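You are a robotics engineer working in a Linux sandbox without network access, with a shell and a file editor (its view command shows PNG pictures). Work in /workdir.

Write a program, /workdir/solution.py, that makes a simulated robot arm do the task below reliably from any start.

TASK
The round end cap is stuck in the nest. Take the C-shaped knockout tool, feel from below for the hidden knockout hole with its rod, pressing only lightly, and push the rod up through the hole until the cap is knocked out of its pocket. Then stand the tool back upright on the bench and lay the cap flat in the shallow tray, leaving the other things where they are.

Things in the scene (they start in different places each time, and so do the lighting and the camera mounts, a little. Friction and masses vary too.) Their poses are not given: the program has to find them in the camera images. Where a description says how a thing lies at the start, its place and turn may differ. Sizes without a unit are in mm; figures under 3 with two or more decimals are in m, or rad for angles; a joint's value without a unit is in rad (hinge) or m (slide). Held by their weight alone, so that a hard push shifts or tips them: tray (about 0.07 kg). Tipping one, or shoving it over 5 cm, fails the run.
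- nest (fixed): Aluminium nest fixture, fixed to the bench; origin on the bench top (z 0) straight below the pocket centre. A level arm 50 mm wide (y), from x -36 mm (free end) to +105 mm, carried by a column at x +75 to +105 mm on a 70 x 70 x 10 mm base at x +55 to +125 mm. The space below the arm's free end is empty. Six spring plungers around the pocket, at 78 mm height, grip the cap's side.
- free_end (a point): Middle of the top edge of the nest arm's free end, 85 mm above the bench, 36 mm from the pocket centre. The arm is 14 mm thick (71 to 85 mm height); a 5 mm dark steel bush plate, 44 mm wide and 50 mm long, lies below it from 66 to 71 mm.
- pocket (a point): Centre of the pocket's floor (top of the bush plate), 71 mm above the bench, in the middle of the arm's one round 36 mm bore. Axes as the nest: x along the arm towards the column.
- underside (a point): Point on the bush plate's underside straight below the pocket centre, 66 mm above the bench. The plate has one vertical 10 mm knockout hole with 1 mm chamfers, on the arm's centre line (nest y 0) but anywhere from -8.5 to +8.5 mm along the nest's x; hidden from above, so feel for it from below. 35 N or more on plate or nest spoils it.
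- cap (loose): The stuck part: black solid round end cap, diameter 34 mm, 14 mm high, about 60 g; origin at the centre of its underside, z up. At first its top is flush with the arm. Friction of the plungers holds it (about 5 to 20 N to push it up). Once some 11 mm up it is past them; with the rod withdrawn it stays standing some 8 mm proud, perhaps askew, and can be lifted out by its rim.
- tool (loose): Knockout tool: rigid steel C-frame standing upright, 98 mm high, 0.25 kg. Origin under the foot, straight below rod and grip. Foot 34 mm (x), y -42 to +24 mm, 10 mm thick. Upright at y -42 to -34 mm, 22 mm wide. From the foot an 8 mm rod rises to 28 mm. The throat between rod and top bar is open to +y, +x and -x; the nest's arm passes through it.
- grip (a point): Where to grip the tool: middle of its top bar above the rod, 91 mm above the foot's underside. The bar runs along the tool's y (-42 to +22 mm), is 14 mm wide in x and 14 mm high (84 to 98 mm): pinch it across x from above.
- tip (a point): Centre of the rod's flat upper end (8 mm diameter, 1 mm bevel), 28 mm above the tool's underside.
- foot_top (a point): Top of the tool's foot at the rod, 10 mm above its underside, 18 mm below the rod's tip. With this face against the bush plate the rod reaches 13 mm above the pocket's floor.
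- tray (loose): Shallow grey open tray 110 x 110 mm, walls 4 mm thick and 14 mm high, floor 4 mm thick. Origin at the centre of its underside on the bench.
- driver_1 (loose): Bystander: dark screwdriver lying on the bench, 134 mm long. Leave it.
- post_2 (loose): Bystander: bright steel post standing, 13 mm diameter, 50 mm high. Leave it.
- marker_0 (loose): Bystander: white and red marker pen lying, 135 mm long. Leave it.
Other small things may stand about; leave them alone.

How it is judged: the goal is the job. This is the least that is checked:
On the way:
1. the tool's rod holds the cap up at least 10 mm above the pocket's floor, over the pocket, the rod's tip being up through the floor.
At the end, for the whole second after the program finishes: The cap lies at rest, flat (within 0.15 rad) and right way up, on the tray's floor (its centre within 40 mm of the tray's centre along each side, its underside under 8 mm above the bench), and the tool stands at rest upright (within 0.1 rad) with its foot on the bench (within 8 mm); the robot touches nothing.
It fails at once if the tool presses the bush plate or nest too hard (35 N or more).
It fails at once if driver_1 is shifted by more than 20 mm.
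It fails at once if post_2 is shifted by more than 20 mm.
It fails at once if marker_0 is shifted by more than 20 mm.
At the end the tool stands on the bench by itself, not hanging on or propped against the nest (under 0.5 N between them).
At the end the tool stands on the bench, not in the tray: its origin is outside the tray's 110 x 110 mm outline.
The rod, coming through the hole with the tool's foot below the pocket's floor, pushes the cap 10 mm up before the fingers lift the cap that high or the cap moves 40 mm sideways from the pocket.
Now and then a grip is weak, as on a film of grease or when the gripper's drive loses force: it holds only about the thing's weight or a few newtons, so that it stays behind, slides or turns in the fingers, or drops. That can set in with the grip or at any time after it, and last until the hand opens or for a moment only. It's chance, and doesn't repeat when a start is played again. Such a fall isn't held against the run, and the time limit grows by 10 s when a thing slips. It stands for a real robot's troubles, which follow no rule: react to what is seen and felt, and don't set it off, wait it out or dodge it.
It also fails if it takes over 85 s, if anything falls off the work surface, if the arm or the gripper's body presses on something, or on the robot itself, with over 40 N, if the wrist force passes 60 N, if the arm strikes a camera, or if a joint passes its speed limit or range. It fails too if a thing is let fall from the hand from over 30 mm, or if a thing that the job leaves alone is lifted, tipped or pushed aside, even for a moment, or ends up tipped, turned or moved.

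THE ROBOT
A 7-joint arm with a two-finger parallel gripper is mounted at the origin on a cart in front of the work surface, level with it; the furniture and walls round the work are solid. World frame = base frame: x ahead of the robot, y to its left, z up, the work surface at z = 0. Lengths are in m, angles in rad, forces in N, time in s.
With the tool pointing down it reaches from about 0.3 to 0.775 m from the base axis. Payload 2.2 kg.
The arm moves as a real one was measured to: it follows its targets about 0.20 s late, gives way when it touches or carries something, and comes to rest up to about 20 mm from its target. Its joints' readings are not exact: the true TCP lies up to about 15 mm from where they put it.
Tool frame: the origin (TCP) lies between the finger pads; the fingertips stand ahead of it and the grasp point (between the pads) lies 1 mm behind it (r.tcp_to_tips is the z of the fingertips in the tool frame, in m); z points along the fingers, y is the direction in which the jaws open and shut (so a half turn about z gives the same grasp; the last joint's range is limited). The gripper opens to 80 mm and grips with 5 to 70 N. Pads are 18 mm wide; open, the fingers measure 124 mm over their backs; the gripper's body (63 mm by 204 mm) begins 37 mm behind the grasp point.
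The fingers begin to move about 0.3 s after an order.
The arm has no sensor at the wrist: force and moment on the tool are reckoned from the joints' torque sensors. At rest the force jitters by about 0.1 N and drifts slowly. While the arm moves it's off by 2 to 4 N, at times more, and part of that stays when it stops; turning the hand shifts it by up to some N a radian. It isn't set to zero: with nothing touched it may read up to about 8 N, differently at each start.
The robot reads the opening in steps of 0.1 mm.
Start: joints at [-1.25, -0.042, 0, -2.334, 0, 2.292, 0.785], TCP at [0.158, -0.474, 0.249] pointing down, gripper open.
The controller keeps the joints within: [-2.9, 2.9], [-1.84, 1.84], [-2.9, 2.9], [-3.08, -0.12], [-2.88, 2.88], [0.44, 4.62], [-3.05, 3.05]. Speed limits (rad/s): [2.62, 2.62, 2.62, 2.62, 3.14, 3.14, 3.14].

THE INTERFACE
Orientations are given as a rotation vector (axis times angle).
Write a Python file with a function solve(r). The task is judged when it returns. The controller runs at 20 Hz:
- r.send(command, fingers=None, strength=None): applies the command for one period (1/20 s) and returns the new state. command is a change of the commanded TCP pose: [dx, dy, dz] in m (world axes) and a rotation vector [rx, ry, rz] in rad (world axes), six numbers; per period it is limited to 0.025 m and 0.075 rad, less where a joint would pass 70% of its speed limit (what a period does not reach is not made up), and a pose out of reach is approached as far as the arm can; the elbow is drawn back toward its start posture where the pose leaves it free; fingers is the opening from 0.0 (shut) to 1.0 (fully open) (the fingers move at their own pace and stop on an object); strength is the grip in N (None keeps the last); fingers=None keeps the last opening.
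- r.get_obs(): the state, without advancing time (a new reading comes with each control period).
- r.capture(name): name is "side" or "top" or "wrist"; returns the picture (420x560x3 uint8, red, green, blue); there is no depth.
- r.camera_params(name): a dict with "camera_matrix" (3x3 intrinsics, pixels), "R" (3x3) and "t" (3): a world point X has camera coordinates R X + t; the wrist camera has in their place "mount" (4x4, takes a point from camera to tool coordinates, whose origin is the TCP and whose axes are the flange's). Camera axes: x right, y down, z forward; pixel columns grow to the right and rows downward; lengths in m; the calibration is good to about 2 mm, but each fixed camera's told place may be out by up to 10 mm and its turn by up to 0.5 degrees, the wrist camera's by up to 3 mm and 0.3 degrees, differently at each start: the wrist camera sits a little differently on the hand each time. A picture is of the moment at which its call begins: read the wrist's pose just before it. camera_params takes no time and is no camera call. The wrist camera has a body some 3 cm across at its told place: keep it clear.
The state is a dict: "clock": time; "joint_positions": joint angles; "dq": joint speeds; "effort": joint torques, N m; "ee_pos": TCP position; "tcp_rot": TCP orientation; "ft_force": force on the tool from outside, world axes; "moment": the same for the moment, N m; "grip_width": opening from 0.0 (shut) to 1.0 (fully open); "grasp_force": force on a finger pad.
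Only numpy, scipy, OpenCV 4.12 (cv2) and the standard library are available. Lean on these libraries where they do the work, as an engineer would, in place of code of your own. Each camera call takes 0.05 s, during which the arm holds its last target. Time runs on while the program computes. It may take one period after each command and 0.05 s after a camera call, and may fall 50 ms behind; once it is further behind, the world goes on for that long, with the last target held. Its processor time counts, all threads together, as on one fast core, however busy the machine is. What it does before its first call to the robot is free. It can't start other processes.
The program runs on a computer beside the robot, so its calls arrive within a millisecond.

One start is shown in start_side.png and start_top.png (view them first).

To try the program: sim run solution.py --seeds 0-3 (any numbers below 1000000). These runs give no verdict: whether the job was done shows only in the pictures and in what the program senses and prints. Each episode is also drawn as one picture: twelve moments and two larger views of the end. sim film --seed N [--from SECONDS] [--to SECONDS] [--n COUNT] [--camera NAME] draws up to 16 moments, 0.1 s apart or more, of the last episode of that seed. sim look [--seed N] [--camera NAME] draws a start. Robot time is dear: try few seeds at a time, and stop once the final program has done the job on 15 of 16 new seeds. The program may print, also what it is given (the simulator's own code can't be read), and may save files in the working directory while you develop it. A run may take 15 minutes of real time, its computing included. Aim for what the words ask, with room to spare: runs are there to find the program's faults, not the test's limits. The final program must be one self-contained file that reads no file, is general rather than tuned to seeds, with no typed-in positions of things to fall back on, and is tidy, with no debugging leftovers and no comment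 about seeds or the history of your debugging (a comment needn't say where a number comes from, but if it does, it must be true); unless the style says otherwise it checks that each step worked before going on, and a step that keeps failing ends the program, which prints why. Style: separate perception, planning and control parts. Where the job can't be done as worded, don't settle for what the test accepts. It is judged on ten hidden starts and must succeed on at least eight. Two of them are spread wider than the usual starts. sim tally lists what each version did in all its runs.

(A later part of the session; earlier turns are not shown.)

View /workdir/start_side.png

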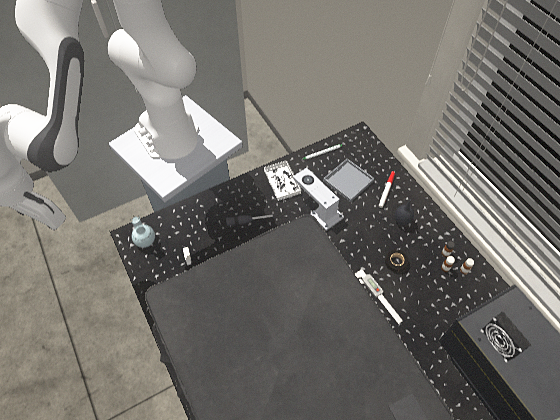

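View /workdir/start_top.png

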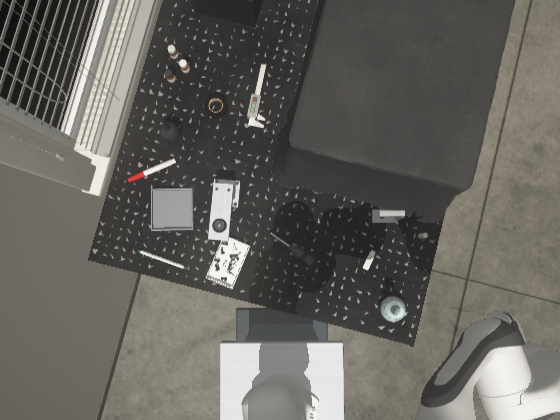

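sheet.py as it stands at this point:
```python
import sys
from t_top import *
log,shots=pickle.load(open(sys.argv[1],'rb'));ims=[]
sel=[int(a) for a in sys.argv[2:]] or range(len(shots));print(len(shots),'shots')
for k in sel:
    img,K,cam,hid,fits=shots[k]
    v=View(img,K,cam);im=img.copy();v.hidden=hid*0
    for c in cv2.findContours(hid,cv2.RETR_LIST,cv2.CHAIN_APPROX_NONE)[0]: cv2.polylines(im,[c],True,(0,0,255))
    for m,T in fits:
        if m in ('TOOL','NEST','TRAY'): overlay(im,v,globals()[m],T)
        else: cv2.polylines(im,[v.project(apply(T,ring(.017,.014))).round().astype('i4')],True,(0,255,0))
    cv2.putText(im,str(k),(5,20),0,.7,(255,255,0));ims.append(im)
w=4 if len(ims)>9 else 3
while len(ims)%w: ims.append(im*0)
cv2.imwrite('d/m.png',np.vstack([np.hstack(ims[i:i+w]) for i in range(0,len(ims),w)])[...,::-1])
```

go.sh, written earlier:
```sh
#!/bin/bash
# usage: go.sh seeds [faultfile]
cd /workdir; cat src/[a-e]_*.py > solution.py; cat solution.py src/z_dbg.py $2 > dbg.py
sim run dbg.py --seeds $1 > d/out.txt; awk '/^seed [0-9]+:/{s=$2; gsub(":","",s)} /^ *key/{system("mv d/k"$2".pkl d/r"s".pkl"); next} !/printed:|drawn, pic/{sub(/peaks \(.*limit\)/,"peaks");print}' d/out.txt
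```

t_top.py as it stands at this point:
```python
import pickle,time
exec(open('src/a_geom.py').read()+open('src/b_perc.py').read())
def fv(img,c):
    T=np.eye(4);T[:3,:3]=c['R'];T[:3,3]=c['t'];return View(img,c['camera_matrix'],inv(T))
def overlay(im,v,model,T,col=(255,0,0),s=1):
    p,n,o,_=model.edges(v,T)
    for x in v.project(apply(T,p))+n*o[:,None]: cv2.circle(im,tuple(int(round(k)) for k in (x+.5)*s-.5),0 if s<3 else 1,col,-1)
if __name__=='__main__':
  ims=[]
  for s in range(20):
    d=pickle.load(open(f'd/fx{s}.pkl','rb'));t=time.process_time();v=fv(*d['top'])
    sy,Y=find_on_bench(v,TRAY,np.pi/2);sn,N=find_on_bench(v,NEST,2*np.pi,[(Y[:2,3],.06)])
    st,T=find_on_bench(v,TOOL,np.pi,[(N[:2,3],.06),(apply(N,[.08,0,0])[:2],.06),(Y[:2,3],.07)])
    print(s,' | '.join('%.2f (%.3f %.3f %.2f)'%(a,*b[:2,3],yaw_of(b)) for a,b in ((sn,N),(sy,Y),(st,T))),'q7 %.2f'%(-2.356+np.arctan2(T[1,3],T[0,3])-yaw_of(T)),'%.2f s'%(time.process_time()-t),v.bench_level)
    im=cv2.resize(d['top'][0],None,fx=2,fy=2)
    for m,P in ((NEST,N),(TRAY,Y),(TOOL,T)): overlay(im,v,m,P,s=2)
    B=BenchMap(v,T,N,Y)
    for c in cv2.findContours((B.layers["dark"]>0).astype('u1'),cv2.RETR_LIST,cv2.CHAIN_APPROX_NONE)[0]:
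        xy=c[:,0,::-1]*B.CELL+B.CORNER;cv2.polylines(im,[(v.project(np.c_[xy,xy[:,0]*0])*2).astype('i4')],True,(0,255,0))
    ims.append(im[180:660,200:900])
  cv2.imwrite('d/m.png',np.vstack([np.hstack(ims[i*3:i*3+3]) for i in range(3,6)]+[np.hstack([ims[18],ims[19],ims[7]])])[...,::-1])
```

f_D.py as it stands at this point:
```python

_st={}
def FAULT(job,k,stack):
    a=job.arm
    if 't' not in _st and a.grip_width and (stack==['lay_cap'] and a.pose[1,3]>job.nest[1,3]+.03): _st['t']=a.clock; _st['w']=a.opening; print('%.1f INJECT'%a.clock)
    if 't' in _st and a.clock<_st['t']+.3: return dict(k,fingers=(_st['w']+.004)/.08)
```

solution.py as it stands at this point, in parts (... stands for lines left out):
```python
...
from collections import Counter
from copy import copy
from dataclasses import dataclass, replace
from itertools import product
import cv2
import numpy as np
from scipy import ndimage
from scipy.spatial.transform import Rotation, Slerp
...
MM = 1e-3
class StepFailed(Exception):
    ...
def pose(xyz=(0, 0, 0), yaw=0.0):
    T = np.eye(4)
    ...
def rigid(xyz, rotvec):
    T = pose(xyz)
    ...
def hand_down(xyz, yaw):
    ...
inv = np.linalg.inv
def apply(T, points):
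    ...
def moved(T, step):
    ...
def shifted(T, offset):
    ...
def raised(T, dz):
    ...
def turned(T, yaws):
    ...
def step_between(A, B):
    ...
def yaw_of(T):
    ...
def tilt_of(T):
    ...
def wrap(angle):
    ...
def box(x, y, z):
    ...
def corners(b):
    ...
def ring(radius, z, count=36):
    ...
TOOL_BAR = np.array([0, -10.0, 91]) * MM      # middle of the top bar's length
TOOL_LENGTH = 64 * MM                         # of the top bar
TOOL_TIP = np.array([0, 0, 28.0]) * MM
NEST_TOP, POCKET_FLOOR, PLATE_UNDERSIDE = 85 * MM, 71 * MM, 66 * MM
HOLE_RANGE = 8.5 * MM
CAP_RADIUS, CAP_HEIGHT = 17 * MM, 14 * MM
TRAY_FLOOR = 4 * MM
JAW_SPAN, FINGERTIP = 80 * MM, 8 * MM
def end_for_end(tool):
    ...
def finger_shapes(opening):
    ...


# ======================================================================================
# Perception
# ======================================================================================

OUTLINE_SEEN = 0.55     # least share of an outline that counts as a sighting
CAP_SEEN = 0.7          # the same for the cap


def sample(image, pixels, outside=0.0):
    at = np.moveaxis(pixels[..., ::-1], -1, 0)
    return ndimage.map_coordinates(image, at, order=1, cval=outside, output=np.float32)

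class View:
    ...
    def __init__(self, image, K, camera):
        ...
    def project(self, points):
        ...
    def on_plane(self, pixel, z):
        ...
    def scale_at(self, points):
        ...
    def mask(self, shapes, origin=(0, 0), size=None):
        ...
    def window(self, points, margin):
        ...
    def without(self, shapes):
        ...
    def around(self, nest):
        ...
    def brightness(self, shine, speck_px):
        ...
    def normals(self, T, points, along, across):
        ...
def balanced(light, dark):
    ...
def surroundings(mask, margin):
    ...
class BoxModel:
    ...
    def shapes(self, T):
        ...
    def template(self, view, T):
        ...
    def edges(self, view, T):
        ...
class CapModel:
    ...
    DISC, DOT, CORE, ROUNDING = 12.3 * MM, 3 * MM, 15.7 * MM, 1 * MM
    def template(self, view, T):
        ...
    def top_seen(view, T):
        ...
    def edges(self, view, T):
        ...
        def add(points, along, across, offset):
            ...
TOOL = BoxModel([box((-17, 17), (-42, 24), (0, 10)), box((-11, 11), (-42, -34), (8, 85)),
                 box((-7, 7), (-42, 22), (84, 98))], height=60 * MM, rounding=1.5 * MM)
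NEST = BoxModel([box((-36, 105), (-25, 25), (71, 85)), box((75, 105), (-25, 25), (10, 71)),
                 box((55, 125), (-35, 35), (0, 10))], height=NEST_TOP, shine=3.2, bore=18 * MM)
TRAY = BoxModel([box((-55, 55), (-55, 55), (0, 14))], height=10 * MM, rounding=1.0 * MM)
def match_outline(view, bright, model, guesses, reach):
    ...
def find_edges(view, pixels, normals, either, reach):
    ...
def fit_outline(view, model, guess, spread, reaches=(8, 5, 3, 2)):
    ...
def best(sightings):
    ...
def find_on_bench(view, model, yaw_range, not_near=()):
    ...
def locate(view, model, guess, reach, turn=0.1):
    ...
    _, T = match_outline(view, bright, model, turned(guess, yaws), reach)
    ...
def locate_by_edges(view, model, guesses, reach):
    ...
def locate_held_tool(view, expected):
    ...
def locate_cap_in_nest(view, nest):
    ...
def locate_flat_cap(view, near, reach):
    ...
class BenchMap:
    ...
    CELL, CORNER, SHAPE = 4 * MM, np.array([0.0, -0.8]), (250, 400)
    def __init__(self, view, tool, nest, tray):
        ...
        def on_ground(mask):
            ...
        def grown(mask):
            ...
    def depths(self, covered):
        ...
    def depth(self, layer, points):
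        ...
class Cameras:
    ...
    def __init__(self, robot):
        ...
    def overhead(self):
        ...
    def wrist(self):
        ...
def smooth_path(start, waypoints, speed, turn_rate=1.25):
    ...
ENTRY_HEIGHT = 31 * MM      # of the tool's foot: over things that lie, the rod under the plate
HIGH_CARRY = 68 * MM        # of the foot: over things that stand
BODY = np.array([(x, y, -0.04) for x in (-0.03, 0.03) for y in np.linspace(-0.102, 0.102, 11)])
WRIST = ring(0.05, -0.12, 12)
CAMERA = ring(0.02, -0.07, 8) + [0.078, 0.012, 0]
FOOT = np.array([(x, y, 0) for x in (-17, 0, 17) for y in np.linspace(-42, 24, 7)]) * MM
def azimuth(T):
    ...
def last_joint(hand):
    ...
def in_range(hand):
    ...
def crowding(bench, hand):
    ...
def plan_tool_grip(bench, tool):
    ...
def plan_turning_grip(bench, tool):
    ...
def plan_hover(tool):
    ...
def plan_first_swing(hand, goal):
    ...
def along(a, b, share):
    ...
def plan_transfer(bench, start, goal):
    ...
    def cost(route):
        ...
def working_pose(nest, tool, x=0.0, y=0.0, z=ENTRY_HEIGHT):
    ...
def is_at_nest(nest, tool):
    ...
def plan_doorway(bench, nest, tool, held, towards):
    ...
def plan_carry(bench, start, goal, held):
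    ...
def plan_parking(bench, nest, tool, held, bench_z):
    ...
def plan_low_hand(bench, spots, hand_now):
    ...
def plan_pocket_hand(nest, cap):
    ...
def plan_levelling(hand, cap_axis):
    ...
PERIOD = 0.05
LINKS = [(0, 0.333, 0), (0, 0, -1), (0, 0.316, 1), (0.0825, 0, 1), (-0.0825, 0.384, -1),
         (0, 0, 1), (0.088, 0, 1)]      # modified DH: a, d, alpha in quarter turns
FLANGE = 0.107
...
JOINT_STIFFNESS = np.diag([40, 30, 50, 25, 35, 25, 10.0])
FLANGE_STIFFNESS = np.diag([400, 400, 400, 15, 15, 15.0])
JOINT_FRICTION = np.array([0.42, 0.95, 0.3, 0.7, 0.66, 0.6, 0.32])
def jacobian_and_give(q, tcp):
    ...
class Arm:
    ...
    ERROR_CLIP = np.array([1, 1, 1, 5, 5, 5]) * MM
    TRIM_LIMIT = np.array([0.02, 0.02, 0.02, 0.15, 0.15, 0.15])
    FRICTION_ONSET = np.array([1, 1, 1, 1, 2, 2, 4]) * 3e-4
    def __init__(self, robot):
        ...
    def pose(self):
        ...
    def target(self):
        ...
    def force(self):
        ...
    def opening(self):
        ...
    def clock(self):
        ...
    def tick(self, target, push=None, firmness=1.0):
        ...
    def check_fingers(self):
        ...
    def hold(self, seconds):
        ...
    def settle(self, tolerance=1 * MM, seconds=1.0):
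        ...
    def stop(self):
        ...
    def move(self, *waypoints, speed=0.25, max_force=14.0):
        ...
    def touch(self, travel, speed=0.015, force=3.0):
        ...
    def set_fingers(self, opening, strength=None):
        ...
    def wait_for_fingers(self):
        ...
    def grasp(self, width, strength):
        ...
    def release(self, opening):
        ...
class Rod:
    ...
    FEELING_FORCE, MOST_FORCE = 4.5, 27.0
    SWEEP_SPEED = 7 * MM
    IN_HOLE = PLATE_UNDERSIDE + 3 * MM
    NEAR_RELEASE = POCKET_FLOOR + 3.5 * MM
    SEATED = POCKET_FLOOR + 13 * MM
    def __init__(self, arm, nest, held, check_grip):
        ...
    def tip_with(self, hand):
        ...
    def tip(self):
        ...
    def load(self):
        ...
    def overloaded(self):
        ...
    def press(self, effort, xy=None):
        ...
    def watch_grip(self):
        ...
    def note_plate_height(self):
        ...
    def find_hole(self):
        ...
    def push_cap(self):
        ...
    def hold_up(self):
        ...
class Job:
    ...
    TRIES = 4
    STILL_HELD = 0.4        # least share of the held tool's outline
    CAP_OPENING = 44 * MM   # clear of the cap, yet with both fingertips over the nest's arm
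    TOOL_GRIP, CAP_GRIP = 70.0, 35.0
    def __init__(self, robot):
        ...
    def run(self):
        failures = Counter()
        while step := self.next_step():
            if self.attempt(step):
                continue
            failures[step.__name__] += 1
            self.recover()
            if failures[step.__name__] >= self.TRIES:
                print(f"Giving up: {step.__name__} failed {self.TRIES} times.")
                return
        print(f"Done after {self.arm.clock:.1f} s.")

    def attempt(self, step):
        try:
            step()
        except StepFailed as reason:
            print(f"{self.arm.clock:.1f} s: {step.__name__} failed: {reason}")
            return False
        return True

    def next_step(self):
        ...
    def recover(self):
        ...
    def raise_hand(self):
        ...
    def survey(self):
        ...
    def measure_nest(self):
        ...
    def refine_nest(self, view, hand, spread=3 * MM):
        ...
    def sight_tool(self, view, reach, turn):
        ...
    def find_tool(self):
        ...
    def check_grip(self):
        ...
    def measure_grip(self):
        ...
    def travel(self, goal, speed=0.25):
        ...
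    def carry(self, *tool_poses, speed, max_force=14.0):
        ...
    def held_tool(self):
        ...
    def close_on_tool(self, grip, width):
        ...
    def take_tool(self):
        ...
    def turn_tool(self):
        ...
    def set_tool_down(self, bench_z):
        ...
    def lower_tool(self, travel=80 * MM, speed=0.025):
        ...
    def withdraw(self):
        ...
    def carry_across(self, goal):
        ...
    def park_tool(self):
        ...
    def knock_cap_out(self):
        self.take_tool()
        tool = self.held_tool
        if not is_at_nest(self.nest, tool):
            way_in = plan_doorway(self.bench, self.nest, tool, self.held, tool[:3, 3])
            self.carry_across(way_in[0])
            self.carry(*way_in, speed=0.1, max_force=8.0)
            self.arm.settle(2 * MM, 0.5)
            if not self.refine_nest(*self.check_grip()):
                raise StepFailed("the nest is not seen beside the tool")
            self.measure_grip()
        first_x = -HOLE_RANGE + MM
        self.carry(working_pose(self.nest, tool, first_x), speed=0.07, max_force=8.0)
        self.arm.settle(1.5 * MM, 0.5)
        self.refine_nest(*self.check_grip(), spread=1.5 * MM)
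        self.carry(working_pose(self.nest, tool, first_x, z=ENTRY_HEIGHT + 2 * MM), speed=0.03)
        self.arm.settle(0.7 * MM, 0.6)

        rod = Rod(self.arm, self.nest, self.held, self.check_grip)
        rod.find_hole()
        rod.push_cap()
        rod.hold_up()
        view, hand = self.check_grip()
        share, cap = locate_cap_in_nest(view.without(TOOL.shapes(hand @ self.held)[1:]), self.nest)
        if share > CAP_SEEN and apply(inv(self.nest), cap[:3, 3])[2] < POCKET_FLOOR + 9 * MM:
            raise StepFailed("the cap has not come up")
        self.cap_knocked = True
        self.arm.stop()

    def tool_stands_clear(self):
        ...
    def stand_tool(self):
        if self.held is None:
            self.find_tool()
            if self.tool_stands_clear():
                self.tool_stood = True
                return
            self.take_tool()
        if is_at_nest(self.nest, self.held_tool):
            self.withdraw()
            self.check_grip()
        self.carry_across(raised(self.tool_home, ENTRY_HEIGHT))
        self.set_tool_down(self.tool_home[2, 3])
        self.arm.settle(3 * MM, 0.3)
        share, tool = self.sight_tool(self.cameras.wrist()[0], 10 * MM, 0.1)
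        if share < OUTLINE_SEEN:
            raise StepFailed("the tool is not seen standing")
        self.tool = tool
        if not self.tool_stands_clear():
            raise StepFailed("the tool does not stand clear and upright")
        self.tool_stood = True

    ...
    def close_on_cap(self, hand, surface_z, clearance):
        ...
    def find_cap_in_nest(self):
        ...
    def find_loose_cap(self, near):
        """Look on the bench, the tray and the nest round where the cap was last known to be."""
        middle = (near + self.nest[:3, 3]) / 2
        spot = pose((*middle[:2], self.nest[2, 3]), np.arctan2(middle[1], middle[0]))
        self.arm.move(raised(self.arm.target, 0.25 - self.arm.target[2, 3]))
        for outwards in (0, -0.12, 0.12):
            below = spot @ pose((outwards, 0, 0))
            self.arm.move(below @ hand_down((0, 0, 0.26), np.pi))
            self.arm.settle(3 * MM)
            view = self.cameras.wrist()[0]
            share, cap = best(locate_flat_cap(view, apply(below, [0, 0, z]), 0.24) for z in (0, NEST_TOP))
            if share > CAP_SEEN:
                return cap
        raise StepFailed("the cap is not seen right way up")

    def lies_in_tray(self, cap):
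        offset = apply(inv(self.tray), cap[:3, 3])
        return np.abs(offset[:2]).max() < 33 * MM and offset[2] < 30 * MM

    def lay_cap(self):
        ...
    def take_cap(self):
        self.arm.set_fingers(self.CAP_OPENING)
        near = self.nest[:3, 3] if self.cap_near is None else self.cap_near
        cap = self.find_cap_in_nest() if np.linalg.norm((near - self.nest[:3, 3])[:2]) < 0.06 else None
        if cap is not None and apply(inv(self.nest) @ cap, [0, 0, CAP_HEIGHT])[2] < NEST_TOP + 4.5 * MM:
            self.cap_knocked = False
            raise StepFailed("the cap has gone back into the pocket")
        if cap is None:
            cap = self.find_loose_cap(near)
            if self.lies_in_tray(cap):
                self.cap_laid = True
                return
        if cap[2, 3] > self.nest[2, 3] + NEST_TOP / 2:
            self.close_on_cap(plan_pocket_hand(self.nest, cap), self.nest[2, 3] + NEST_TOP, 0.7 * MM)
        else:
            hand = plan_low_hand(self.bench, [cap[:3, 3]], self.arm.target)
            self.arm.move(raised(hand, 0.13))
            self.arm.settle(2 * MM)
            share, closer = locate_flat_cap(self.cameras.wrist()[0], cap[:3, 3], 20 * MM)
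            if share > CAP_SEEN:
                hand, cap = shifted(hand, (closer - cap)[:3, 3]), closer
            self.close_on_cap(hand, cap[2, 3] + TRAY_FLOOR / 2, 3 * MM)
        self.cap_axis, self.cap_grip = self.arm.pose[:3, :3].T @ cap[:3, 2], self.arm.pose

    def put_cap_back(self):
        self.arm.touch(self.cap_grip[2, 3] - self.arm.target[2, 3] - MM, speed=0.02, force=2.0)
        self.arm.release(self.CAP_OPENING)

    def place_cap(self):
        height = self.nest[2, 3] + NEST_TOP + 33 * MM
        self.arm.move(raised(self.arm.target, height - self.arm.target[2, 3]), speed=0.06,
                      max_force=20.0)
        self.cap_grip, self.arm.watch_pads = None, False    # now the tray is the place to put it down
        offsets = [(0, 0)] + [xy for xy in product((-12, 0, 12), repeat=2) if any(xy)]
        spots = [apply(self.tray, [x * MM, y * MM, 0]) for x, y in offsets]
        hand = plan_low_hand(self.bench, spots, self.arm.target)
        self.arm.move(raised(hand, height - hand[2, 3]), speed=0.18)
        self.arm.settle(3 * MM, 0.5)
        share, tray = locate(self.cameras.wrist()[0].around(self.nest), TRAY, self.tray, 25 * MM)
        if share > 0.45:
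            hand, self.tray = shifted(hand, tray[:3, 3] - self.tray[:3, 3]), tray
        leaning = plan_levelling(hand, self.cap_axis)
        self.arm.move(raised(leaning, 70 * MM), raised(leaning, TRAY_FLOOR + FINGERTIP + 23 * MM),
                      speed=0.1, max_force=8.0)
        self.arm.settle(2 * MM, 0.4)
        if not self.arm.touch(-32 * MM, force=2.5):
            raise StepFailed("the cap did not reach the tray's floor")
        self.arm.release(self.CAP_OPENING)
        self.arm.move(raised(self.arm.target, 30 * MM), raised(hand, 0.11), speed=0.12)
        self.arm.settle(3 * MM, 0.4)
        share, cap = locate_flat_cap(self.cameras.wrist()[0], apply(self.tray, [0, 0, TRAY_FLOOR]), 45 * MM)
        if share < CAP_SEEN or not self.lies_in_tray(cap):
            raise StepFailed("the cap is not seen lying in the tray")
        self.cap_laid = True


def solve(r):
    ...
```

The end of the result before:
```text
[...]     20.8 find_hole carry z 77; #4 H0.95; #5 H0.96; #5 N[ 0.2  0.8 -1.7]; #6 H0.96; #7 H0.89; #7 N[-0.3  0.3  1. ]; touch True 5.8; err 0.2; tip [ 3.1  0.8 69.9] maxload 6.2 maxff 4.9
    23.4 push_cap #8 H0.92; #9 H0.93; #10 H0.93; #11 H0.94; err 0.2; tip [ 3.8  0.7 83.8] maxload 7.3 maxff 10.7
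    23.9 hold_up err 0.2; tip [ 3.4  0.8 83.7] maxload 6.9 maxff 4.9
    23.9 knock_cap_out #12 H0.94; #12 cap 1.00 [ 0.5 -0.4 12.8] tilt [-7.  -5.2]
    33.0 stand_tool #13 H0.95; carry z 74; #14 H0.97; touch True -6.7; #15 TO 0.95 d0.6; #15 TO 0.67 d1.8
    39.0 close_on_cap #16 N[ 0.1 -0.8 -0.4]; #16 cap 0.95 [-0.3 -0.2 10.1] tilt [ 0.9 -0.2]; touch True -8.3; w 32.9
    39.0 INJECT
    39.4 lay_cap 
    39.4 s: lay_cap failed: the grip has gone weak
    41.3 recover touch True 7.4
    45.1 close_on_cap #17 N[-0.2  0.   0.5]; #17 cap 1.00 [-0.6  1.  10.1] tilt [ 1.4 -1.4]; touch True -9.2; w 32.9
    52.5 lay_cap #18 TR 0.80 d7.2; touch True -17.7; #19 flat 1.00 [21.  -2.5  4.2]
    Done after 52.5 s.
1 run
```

```bash
cd /workdir; python3 sheet.py d/r11.pkl 17 18 19; sim film --seed 11 --from 31.3 --to 32.8 --n 16 --camera wrist
```

View /workdir/d/m.png

View /workdir/pics/part_3_11.png

```text
26 shots
picture: /workdir/pics/part_3_11.png
```

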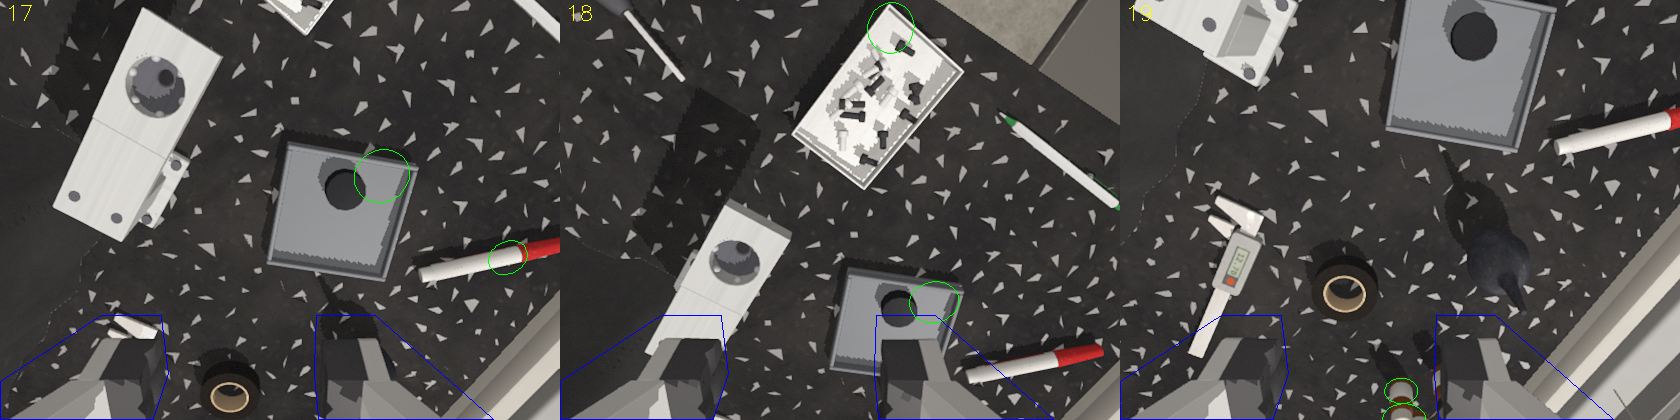

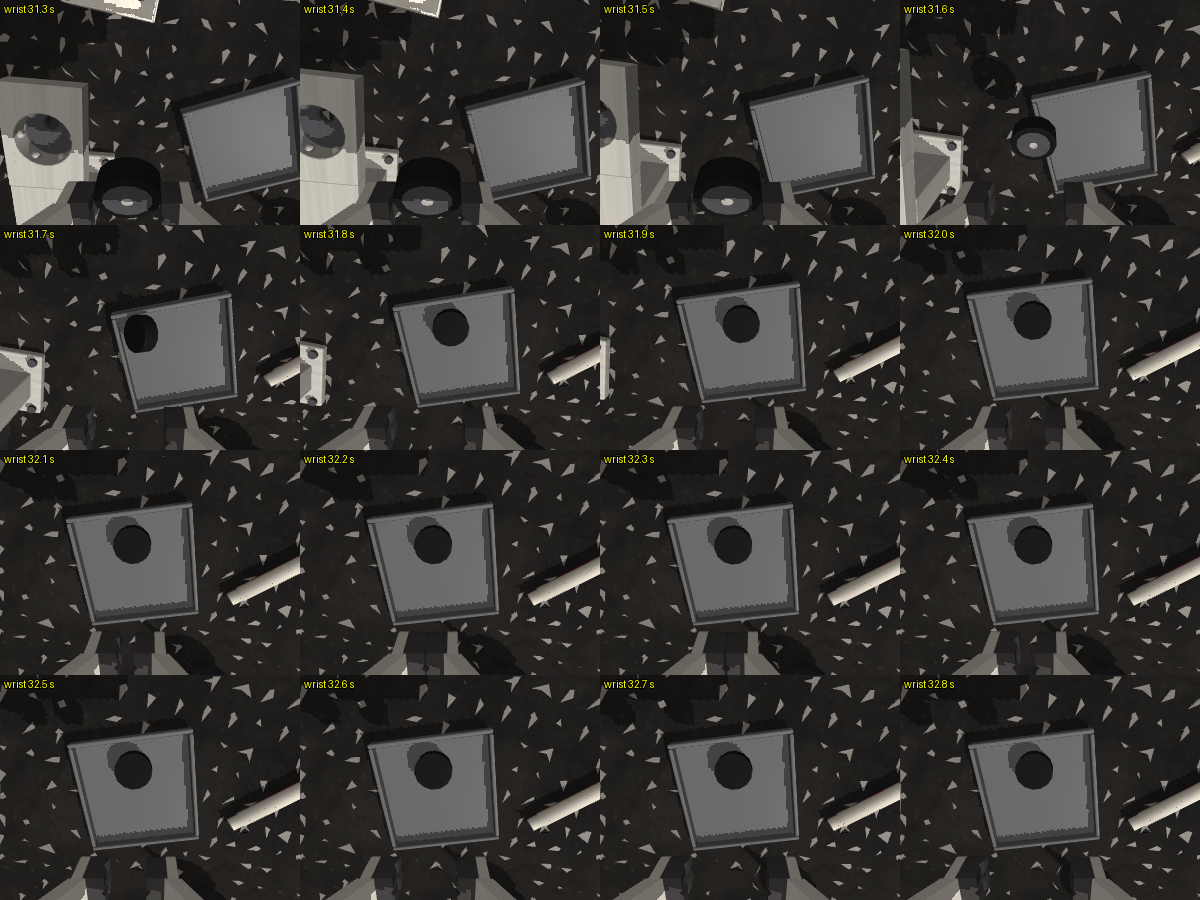

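```bash
cd /workdir; python3 - <<'E'
s=open('src/b_perc.py').read().replace("CAP_SEEN = 0.7  ","CAP_SEEN = 0.78 ");open('src/b_perc.py','w').write(s)
s=open('src/e_job.py').read()
s=s.replace("(0, -0.12, 0.12)","(-0.04, -0.16, 0.08)")
s=s.replace('''    def put_cap_back(self):
''','''    def put_cap_back(self):
        self.arm.hold(0.25)
''')
s=s.replace('''print(f"Giving up: {step.__name__} failed {self.TRIES} times.")''','''self.report(f"giving up, {step.__name__} failed {self.TRIES} times")''').replace('''print(f"Done after {self.arm.clock:.1f} s.")
''','''self.report("done")

    def report(self, message):
        print(f"{self.arm.clock:.1f} s: {message}")
''').replace('''print(f"{self.arm.clock:.1f} s: {step.__name__} failed: {reason}")''','''self.report(f"{step.__name__} failed: {reason}")''')
s=s.replace('''        if share > CAP_SEEN and apply(inv(self.nest), cap[:3, 3])[2] < POCKET_FLOOR + 9 * MM:
            raise StepFailed("the cap has not come up")
''','''        if share > CAP_SEEN:
            lift = apply(inv(self.nest), cap[:3, 3])[2] - POCKET_FLOOR
            if lift < 10 * MM:
                raise StepFailed(f"the cap is only {lift / MM:.1f} mm up")
            self.report(f"the rod holds the cap {lift / MM:.1f} mm up")
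        else:
            self.report("the rod is all the way up, but the cap is not clearly seen")
''')
s=s.replace('''            raise StepFailed("the tool does not stand clear and upright")
''','''            raise StepFailed("the tool does not stand clear and upright")
        self.report("the tool stands on the bench")
''')
s=s.replace('''            raise StepFailed("the cap is not seen lying in the tray")
''','''            raise StepFailed("the cap is not seen lying in the tray")
        off_centre = np.linalg.norm((cap - self.tray)[:2, 3])
        self.report(f"the cap lies in the tray, {off_centre / MM:.0f} mm from its centre")
''')
open('src/e_job.py','w').write(s)
E
sed -i 's/nest\[1,3\]+.03/nest[1,3]+.02/' f_D.py; ./go.sh 17 f_D.py; sed -n '/^# The job/,$p' solution.py
```

```text
seed 17: ran (54.45 s, 0.5 s of it while the program computed)
  peaks: {'wrist_N': 8.48, 'joint_speed': 0.42}
    4.7 measure_nest #0 NE 0.95 d22.1
    10.9 take_tool #1 TO 0.69 d3.2; #1 TO 0.90 d4.2; tool [ 399.7 -148.1    5.4] yaw -0.30 skew 0.00 lean 0.00 crowd 0.0 q7 -2.42; #2 TO 0.95 d1.5; #2 TO 0.66 d3.3; #3 H0.97; w 63.1 held yaw 0.00 q7 -2.43
    17.3 find_hole carry z 39; #4 H0.96; #5 H0.97; #5 N[-0.3  0.5 -1. ]; #6 H0.96; #7 H0.99; #7 N[0.  0.7 0.3]; touch False 5.9; err 0.3; tip [-2.1  0.1 69. ] maxload 4.5 maxff 6.0
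    19.2 push_cap #8 H0.99; #9 H0.98; #10 H0.99; #11 H1.00; err 0.3; tip [-1.9 -0.1 83.5] maxload 5.9 maxff 8.4
    19.7 hold_up err 0.3; tip [-2.  -0.3 83.5] maxload 5.4 maxff 6.0
    19.7 s: the rod holds the cap 12.6 mm up
    19.7 knock_cap_out #12 H0.99; #12 cap 1.00 [-0.5 -0.6 12.6] tilt [28.2 -1.8]
    27.4 s: the tool stands on the bench
    27.4 stand_tool #13 H0.98; carry z 36; #14 H0.98; touch True -7.7; #15 TO 0.92 d1.4; #15 TO 0.65 d1.5
    32.5 close_on_cap #16 N[ 0.2 -0.5 -0.1]; #16 cap 1.00 [-2.6  0.  10.6] tilt [15.9 -0.3]; touch True -8.5; w 32.9
    33.5 INJECT
    34.3 lay_cap 
    34.3 s: lay_cap failed: it slipped out of the fingers
    35.9 recover 
    43.6 close_on_cap #17 flat 1.00 [ -21.  -214.2   -0.7]; #17 flat 0.61 [ -48.1 -219.8   82.9]; #18 flat 1.00 [ -23.1 -209.2   -0.5]; touch True -10.7; w 32.9
    53.1 s: the cap lies in the tray, 18 mm from its centre
    53.1 lay_cap #19 TR 0.77 d4.2; touch True -22.0; #20 flat 1.00 [ -9.3 -15.6   4.2]
    53.1 s: done
1 run
# The job
# ======================================================================================

class Job:
    """Works through the steps, checks each, and recovers when one fails."""
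    TRIES = 4
    STILL_HELD = 0.4        # least share of the held tool's outline
    CAP_OPENING = 44 * MM   # clear of the cap, yet with both fingertips over the nest's arm
    TOOL_GRIP, CAP_GRIP = 70.0, 35.0

    def __init__(self, robot):
        self.arm, self.cameras = Arm(robot), Cameras(robot)
        self.bench = self.nest = self.tray = self.tool = self.tool_home = None
        self.held = None            # the tool's pose in the hand, while it is held
        self.cap_near = None        # where the cap was last known to be, once it has been lifted
        self.cap_axis = None        # in the hand's frame, while it is held
        self.cap_grip = None        # the hand's pose on taking it, until it is lifted clear
        self.jaw_offset = 0.0       # where the wrist camera sees the middle of the jaws
        self.nest_measured = self.cap_knocked = self.tool_stood = self.cap_laid = False

    def run(self):
        failures = Counter()
        while step := self.next_step():
            if self.attempt(step):
                continue
            failures[step.__name__] += 1
            self.recover()
            if failures[step.__name__] >= self.TRIES:
                self.report(f"giving up, {step.__name__} failed {self.TRIES} times")
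                return
        self.report("done")

    def report(self, message):
        print(f"{self.arm.clock:.1f} s: {message}")

    def attempt(self, step):
        try:
            step()
        except StepFailed as reason:
            self.report(f"{step.__name__} failed: {reason}")
            return False
        return True

    def next_step(self):
        for done, step in ((self.bench, self.survey), (self.nest_measured, self.measure_nest),
                           (self.cap_knocked, self.knock_cap_out),
                           (self.tool_stood, self.stand_tool), (self.cap_laid, self.lay_cap)):
            if not done:
                return step
        return None

    def recover(self):
        """Put down what is poorly held, and raise the hand. A cap that is already on its way
        stays in the hand."""
        self.arm.stop()
        self.arm.watch_pads = False
        if self.tool_stood and self.arm.grip_width and self.cap_grip is not None:
            self.attempt(self.put_cap_back)
        for put_down in (self.park_tool, self.lower_tool):
            if self.held is not None and self.arm.grip_width:
                self.attempt(put_down)
                self.arm.stop()
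        if self.held is not None:
            tool, self.held = self.arm.pose @ self.held, None
            self.tool = pose((*tool[:2, 3], self.nest[2, 3]), yaw_of(tool))
            self.arm.release(JAW_SPAN)
        elif not self.arm.grip_width:
            self.arm.release(self.CAP_OPENING if self.tool_stood else JAW_SPAN)
        self.attempt(self.raise_hand)

    def raise_hand(self):
        rise = max(0.16 - self.arm.target[2, 3], 5 * MM)
        self.arm.move(raised(self.arm.target, rise), speed=0.15, max_force=25.0)

    # ---- looking ---------------------------------------------------------------------

    def survey(self):
        view = self.cameras.overhead()
        found = {}
        for name, model, yaws in (("tray", TRAY, np.pi / 2), ("nest", NEST, 2 * np.pi),
                                  ("tool", TOOL, np.pi)):
            taken = [(T[:2, 3], 60 * MM) for T in found.values()]
            if "nest" in found:
                taken.append((apply(found["nest"], [0.08, 0, 0])[:2], 50 * MM))
            score, found[name] = find_on_bench(view, model, yaws, taken)
            if score < 0.75:
                raise StepFailed(f"the overhead camera does not show the {name}")
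        self.tray, self.nest, self.tool = found["tray"], found["nest"], found["tool"]
        self.bench = BenchMap(view, self.tool, self.nest, self.tray)

    def measure_nest(self):
        """See the nest from close by, and carry its offset over to the rest of the survey."""
        hover = pose(self.nest[:3, 3], yaw_of(self.nest)) @ hand_down((-0.015, 0, 0.18), np.pi)
        if last_joint(self.arm.pose) > -1:
            self.arm.move(*plan_first_swing(self.arm.target, hover), speed=0.3)
        else:
            self.arm.move(hover)
        self.arm.settle(3 * MM)
        share, nest = locate(self.cameras.wrist()[0], NEST, self.nest, 40 * MM)
        if share < OUTLINE_SEEN:
            raise StepFailed("the wrist camera does not show the nest")
        self.bench.shift = nest[:3, 3] - self.nest[:3, 3]
        self.tool, self.tray = (shifted(T, self.bench.shift) for T in (self.tool, self.tray))
        self.nest, self.nest_measured = nest, True

    def refine_nest(self, view, hand, spread=3 * MM):
        """Update the nest's pose, which drifts a little with the arm's posture."""
        if self.held is not None:
            view = view.without(TOOL.shapes(hand @ self.held))
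        share, nest = fit_outline(view, NEST, self.nest, (spread, spread, spread, 0.01, 0.01, 0.02))
        if share > OUTLINE_SEEN:
            self.nest = nest
        return share > OUTLINE_SEEN

    def sight_tool(self, view, reach, turn):
        """The tool near its last known pose, either way round: (share confirmed, pose)."""
        view, guesses = view.around(self.nest), (self.tool, end_for_end(self.tool))
        sighting = best(locate(view, TOOL, guess, reach, turn) for guess in guesses)
        if sighting[0] < 0.75:
            yaws = np.linspace(-turn, turn, 5 if turn else 1)
            guesses = [raised(T, dz) for guess in guesses for T in turned(guess, yaws)
                       for dz in (0, 6 * MM)]
            sighting = best([sighting, locate_by_edges(view, TOOL, guesses, min(reach, 30 * MM))])
        return sighting

    def find_tool(self):
        """Hover over where the tool should stand and measure its pose."""
        self.travel(plan_hover(self.tool))
        self.arm.settle(3 * MM)
        view = self.cameras.wrist()[0]
        for reach, turn in ((35 * MM, 0.2), (80 * MM, 0.8)):
            share, tool = self.sight_tool(view, reach, turn)
            if share > OUTLINE_SEEN:
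                self.tool = tool
                return
        raise StepFailed("the tool is not standing where it was last seen")

    def check_grip(self):
        """Fails if the tool has shifted in the hand. Returns the view and the hand's pose."""
        view, hand = self.cameras.wrist()
        share, _, slipped = locate_held_tool(view.around(self.nest), hand @ self.held)
        if share < self.STILL_HELD or slipped:
            raise StepFailed("the tool has shifted in the fingers")
        return view, hand

    def measure_grip(self):
        """Update the tool's pose in the hand; False if it is not seen there."""
        view, hand = self.cameras.wrist()
        view = view.around(self.nest)
        share, tool, _ = locate_held_tool(view, hand @ self.held)
        if share < 0.7:
            share, tool = best([(share, tool)] + [locate_held_tool(view, T)[:2] for T in
                                                  turned(hand @ self.held, (-0.2, -0.1, 0.1, 0.2))])
        if share > self.STILL_HELD:
            self.held = inv(hand) @ tool
        return share > self.STILL_HELD

    # ---- the tool --------------------------------------------------------------------

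    def travel(self, goal, speed=0.25):
        self.arm.move(*plan_transfer(self.bench, self.arm.target, goal), speed=speed)

    def carry(self, *tool_poses, speed, max_force=14.0):
        self.arm.move(*(T @ inv(self.held) for T in tool_poses), speed=speed, max_force=max_force)

    @property
    def held_tool(self):
        return self.arm.target @ self.held

    def close_on_tool(self, grip, width):
        """Go down to a planned grip, correcting it from close by, and close the fingers."""
        self.arm.set_fingers(JAW_SPAN)
        self.arm.move(raised(grip, 28 * MM), speed=0.15)
        self.arm.settle(1.5 * MM)
        share, tool = self.sight_tool(self.cameras.wrist()[0], 6 * MM, 0.0)
        if share > OUTLINE_SEEN:
            before = self.tool if tool[:3, 0] @ self.tool[:3, 0] > 0 else end_for_end(self.tool)
            self.tool, grip = tool, tool @ inv(before) @ grip
        if abs(apply(inv(self.nest), grip[:3, 3])[1]) < 88 * MM:
            lowest = apply(self.nest, [0, 0, NEST_TOP])[2] + FINGERTIP + 4.5 * MM
            grip = raised(grip, max(0.0, lowest - grip[2, 3]))
        self.arm.move(raised(grip, 20 * MM), grip, speed=0.05, max_force=7.0)
        if self.arm.settle() > 4 * MM:
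            raise StepFailed("the hand cannot get to the tool")
        self.tool_stood = False
        self.arm.grasp(width, self.TOOL_GRIP)
        self.held = inv(self.arm.pose) @ self.tool

    def take_tool(self):
        self.find_tool()
        grip = plan_tool_grip(self.bench, self.tool)
        if grip is None:
            self.turn_tool()
            self.find_tool()
            grip = plan_tool_grip(self.bench, self.tool)
        if grip is None:
            raise StepFailed("the tool faces a way that the hand cannot turn to")
        self.close_on_tool(grip, TOOL_LENGTH)
        if self.tool_home is None:
            self.tool_home = self.tool
        height = apply(self.tool, TOOL_BAR)[2]
        self.arm.move(raised(self.arm.target, 12 * MM), speed=0.06)
        self.arm.settle(2 * MM, 0.5)
        if not self.measure_grip() or apply(self.arm.pose @ self.held, TOOL_BAR)[2] < height + 8 * MM:
            raise StepFailed("the tool stayed behind")
        self.jaw_offset = np.clip(apply(self.held, TOOL_BAR)[1], -3 * MM, 3 * MM)

    def turn_tool(self):
        """Turn the tool where it stands."""
        grip, turn = plan_turning_grip(self.bench, self.tool)
        self.arm.move(raised(grip, 75 * MM))
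        self.close_on_tool(grip, 14 * MM)
        lifted = raised(self.arm.target, 8 * MM)
        self.arm.move(lifted, *turned(lifted, [turn]), speed=0.05)
        self.set_tool_down(self.tool[2, 3])

    def set_tool_down(self, bench_z):
        self.arm.move(raised(self.arm.target, bench_z + 7 * MM - self.held_tool[2, 3]),
                      speed=0.08, max_force=8.0)
        self.arm.settle(2 * MM, 0.4)
        self.lower_tool(22 * MM, speed=0.015)

    def lower_tool(self, travel=80 * MM, speed=0.025):
        """Lower the tool until it rests on something, let go and rise clear of it."""
        if not self.arm.touch(-travel, speed):
            raise StepFailed("the tool did not come to rest")
        self.tool, self.held = self.arm.pose @ self.held, None
        self.arm.release(JAW_SPAN)
        self.arm.move(raised(self.arm.target, 40 * MM), speed=0.12)

    def withdraw(self):
        """Draw the rod down and take the tool off the nest's arm."""
        self.arm.hold(0.25)
        tool = self.held_tool
        x, y, z = apply(inv(self.nest), tool[:3, 3])
        if z > ENTRY_HEIGHT + 2 * MM:
            self.arm.move(raised(self.arm.target, ENTRY_HEIGHT - z), speed=0.04, max_force=25.0)
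        way_in = plan_doorway(self.bench, self.nest, tool, self.held, self.tool_home[:3, 3])
        self.carry(working_pose(self.nest, tool, x, y), *way_in[::-1], speed=0.07)

    def carry_across(self, goal):
        """Carry the tool over the open bench to a pose at entry height, or above it."""
        tool = self.held_tool
        start = pose((*tool[:2, 3], goal[2, 3]), yaw_of(tool))
        self.arm.move(*plan_carry(self.bench, start, goal, self.held), speed=0.13)
        self.arm.settle(3 * MM, 0.3)
        self.check_grip()

    def park_tool(self):
        """Stand a poorly held tool where it was just lifted from, or on the nearest clear patch."""
        self.arm.hold(0.15)
        if not self.measure_grip():
            self.arm.hold(0.3)
        if np.linalg.norm((self.held_tool - self.tool)[:3, 3]) < 15 * MM:
            self.lower_tool()
            return
        if is_at_nest(self.nest, self.held_tool):
            self.withdraw()
        spot = plan_parking(self.bench, self.nest, self.held_tool, self.held, self.nest[2, 3])
        self.carry(raised(spot, self.held_tool[2, 3] - spot[2, 3]), speed=0.08)
        self.set_tool_down(spot[2, 3])

    def knock_cap_out(self):
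        self.take_tool()
        tool = self.held_tool
        if not is_at_nest(self.nest, tool):
            way_in = plan_doorway(self.bench, self.nest, tool, self.held, tool[:3, 3])
            self.carry_across(way_in[0])
            self.carry(*way_in, speed=0.1, max_force=8.0)
            self.arm.settle(2 * MM, 0.5)
            if not self.refine_nest(*self.check_grip()):
                raise StepFailed("the nest is not seen beside the tool")
            self.measure_grip()
        first_x = -HOLE_RANGE + MM
        self.carry(working_pose(self.nest, tool, first_x), speed=0.07, max_force=8.0)
        self.arm.settle(1.5 * MM, 0.5)
        self.refine_nest(*self.check_grip(), spread=1.5 * MM)
        self.carry(working_pose(self.nest, tool, first_x, z=ENTRY_HEIGHT + 2 * MM), speed=0.03)
        self.arm.settle(0.7 * MM, 0.6)

        rod = Rod(self.arm, self.nest, self.held, self.check_grip)
        rod.find_hole()
        rod.push_cap()
        rod.hold_up()
        view, hand = self.check_grip()
        share, cap = locate_cap_in_nest(view.without(TOOL.shapes(hand @ self.held)[1:]), self.nest)
        if share > CAP_SEEN:
            lift = apply(inv(self.nest), cap[:3, 3])[2] - POCKET_FLOOR
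            if lift < 10 * MM:
                raise StepFailed(f"the cap is only {lift / MM:.1f} mm up")
            self.report(f"the rod holds the cap {lift / MM:.1f} mm up")
        else:
            self.report("the rod is all the way up, but the cap is not clearly seen")
        self.cap_knocked = True
        self.arm.stop()

    def tool_stands_clear(self):
        near_nest = np.abs(apply(inv(self.nest) @ self.tool, FOOT)[:, 1]).min() < 45 * MM
        in_tray = np.abs(apply(inv(self.tray), self.tool[:3, 3])[:2]).max() < 70 * MM
        on_bench = tilt_of(self.tool) < 0.07 and self.tool[2, 3] < self.tool_home[2, 3] + 6 * MM
        return on_bench and not near_nest and not in_tray

    def stand_tool(self):
        if self.held is None:
            self.find_tool()
            if self.tool_stands_clear():
                self.tool_stood = True
                return
            self.take_tool()
        if is_at_nest(self.nest, self.held_tool):
            self.withdraw()
            self.check_grip()
        self.carry_across(raised(self.tool_home, ENTRY_HEIGHT))
        self.set_tool_down(self.tool_home[2, 3])
        self.arm.settle(3 * MM, 0.3)
        share, tool = self.sight_tool(self.cameras.wrist()[0], 10 * MM, 0.1)
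        if share < OUTLINE_SEEN:
            raise StepFailed("the tool is not seen standing")
        self.tool = tool
        if not self.tool_stands_clear():
            raise StepFailed("the tool does not stand clear and upright")
        self.report("the tool stands on the bench")
        self.tool_stood = True

    # ---- the cap ---------------------------------------------------------------------

    def close_on_cap(self, hand, surface_z, clearance):
        """Feel for the surface round the cap with open fingertips, and grasp just above it."""
        hand = hand @ pose((0, -self.jaw_offset, 0))
        above = raised(hand, surface_z + FINGERTIP + 7 * MM - hand[2, 3])
        self.arm.move(raised(above, 30 * MM), speed=0.12)
        self.arm.settle(1.5 * MM, 0.5)
        self.arm.move(above, speed=0.05, max_force=7.0)
        self.arm.settle(1 * MM, 0.4)
        if not self.arm.touch(-16 * MM, speed=0.012):
            raise StepFailed("the fingertips found no surface beside the cap")
        self.arm.move(raised(self.arm.target, clearance), speed=0.02)
        self.arm.grasp(2 * CAP_RADIUS, self.CAP_GRIP)
        self.arm.stop()

    def find_cap_in_nest(self):
        self.travel(self.nest @ hand_down((0, 0, NEST_TOP + 55 * MM), np.pi))
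        self.arm.settle(2 * MM)
        view, hand = self.cameras.wrist()
        self.refine_nest(view, hand)
        share, cap = locate_cap_in_nest(view, self.nest)
        return cap if share > CAP_SEEN else None

    def find_loose_cap(self, near):
        """Look on the bench, the tray and the nest round where the cap was last known to be."""
        middle = (near + self.nest[:3, 3]) / 2
        spot = pose((*middle[:2], self.nest[2, 3]), np.arctan2(middle[1], middle[0]))
        self.arm.move(raised(self.arm.target, 0.25 - self.arm.target[2, 3]))
        for outwards in (-0.04, -0.16, 0.08):
            below = spot @ pose((outwards, 0, 0))
            self.arm.move(below @ hand_down((0, 0, 0.26), np.pi))
            self.arm.settle(3 * MM)
            view = self.cameras.wrist()[0]
            share, cap = best(locate_flat_cap(view, apply(below, [0, 0, z]), 0.24) for z in (0, NEST_TOP))
            if share > CAP_SEEN:
                return cap
        raise StepFailed("the cap is not seen right way up")

    def lies_in_tray(self, cap):
        offset = apply(inv(self.tray), cap[:3, 3])
        return np.abs(offset[:2]).max() < 33 * MM and offset[2] < 30 * MM

    def lay_cap(self):
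        if not self.arm.grip_width:
            self.take_cap()
        if not self.cap_laid:
            try:
                self.place_cap()
            finally:
                self.cap_near = self.arm.pose[:3, 3]

    def take_cap(self):
        self.arm.set_fingers(self.CAP_OPENING)
        near = self.nest[:3, 3] if self.cap_near is None else self.cap_near
        cap = self.find_cap_in_nest() if np.linalg.norm((near - self.nest[:3, 3])[:2]) < 0.06 else None
        if cap is not None and apply(inv(self.nest) @ cap, [0, 0, CAP_HEIGHT])[2] < NEST_TOP + 4.5 * MM:
            self.cap_knocked = False
            raise StepFailed("the cap has gone back into the pocket")
        if cap is None:
            cap = self.find_loose_cap(near)
            if self.lies_in_tray(cap):
                self.cap_laid = True
                return
        if cap[2, 3] > self.nest[2, 3] + NEST_TOP / 2:
            self.close_on_cap(plan_pocket_hand(self.nest, cap), self.nest[2, 3] + NEST_TOP, 0.7 * MM)
        else:
            hand = plan_low_hand(self.bench, [cap[:3, 3]], self.arm.target)
            self.arm.move(raised(hand, 0.13))
            self.arm.settle(2 * MM)
            share, closer = locate_flat_cap(self.cameras.wrist()[0], cap[:3, 3], 20 * MM)
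            if share > CAP_SEEN:
                hand, cap = shifted(hand, (closer - cap)[:3, 3]), closer
            self.close_on_cap(hand, cap[2, 3] + TRAY_FLOOR / 2, 3 * MM)
        self.cap_axis, self.cap_grip = self.arm.pose[:3, :3].T @ cap[:3, 2], self.arm.pose

    def put_cap_back(self):
        self.arm.hold(0.25)
        self.arm.touch(self.cap_grip[2, 3] - self.arm.target[2, 3] - MM, speed=0.02, force=2.0)
        self.arm.release(self.CAP_OPENING)

    def place_cap(self):
        height = self.nest[2, 3] + NEST_TOP + 33 * MM
        self.arm.move(raised(self.arm.target, height - self.arm.target[2, 3]), speed=0.06,
                      max_force=20.0)
        self.cap_grip, self.arm.watch_pads = None, False    # now the tray is the place to put it down
        offsets = [(0, 0)] + [xy for xy in product((-12, 0, 12), repeat=2) if any(xy)]
        spots = [apply(self.tray, [x * MM, y * MM, 0]) for x, y in offsets]
        hand = plan_low_hand(self.bench, spots, self.arm.target)
        self.arm.move(raised(hand, height - hand[2, 3]), speed=0.18)
        self.arm.settle(3 * MM, 0.5)
        share, tray = locate(self.cameras.wrist()[0].around(self.nest), TRAY, self.tray, 25 * MM)
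        if share > 0.45:
            hand, self.tray = shifted(hand, tray[:3, 3] - self.tray[:3, 3]), tray
        leaning = plan_levelling(hand, self.cap_axis)
        self.arm.move(raised(leaning, 70 * MM), raised(leaning, TRAY_FLOOR + FINGERTIP + 23 * MM),
                      speed=0.1, max_force=8.0)
        self.arm.settle(2 * MM, 0.4)
        if not self.arm.touch(-32 * MM, force=2.5):
            raise StepFailed("the cap did not reach the tray's floor")
        self.arm.release(self.CAP_OPENING)
        self.arm.move(raised(self.arm.target, 30 * MM), raised(hand, 0.11), speed=0.12)
        self.arm.settle(3 * MM, 0.4)
        share, cap = locate_flat_cap(self.cameras.wrist()[0], apply(self.tray, [0, 0, TRAY_FLOOR]), 45 * MM)
        if share < CAP_SEEN or not self.lies_in_tray(cap):
            raise StepFailed("the cap is not seen lying in the tray")
        off_centre = np.linalg.norm((cap - self.tray)[:2, 3])
        self.report(f"the cap lies in the tray, {off_centre / MM:.0f} mm from its centre")
        self.cap_laid = True


def solve(r):
    Job(r).run()
```

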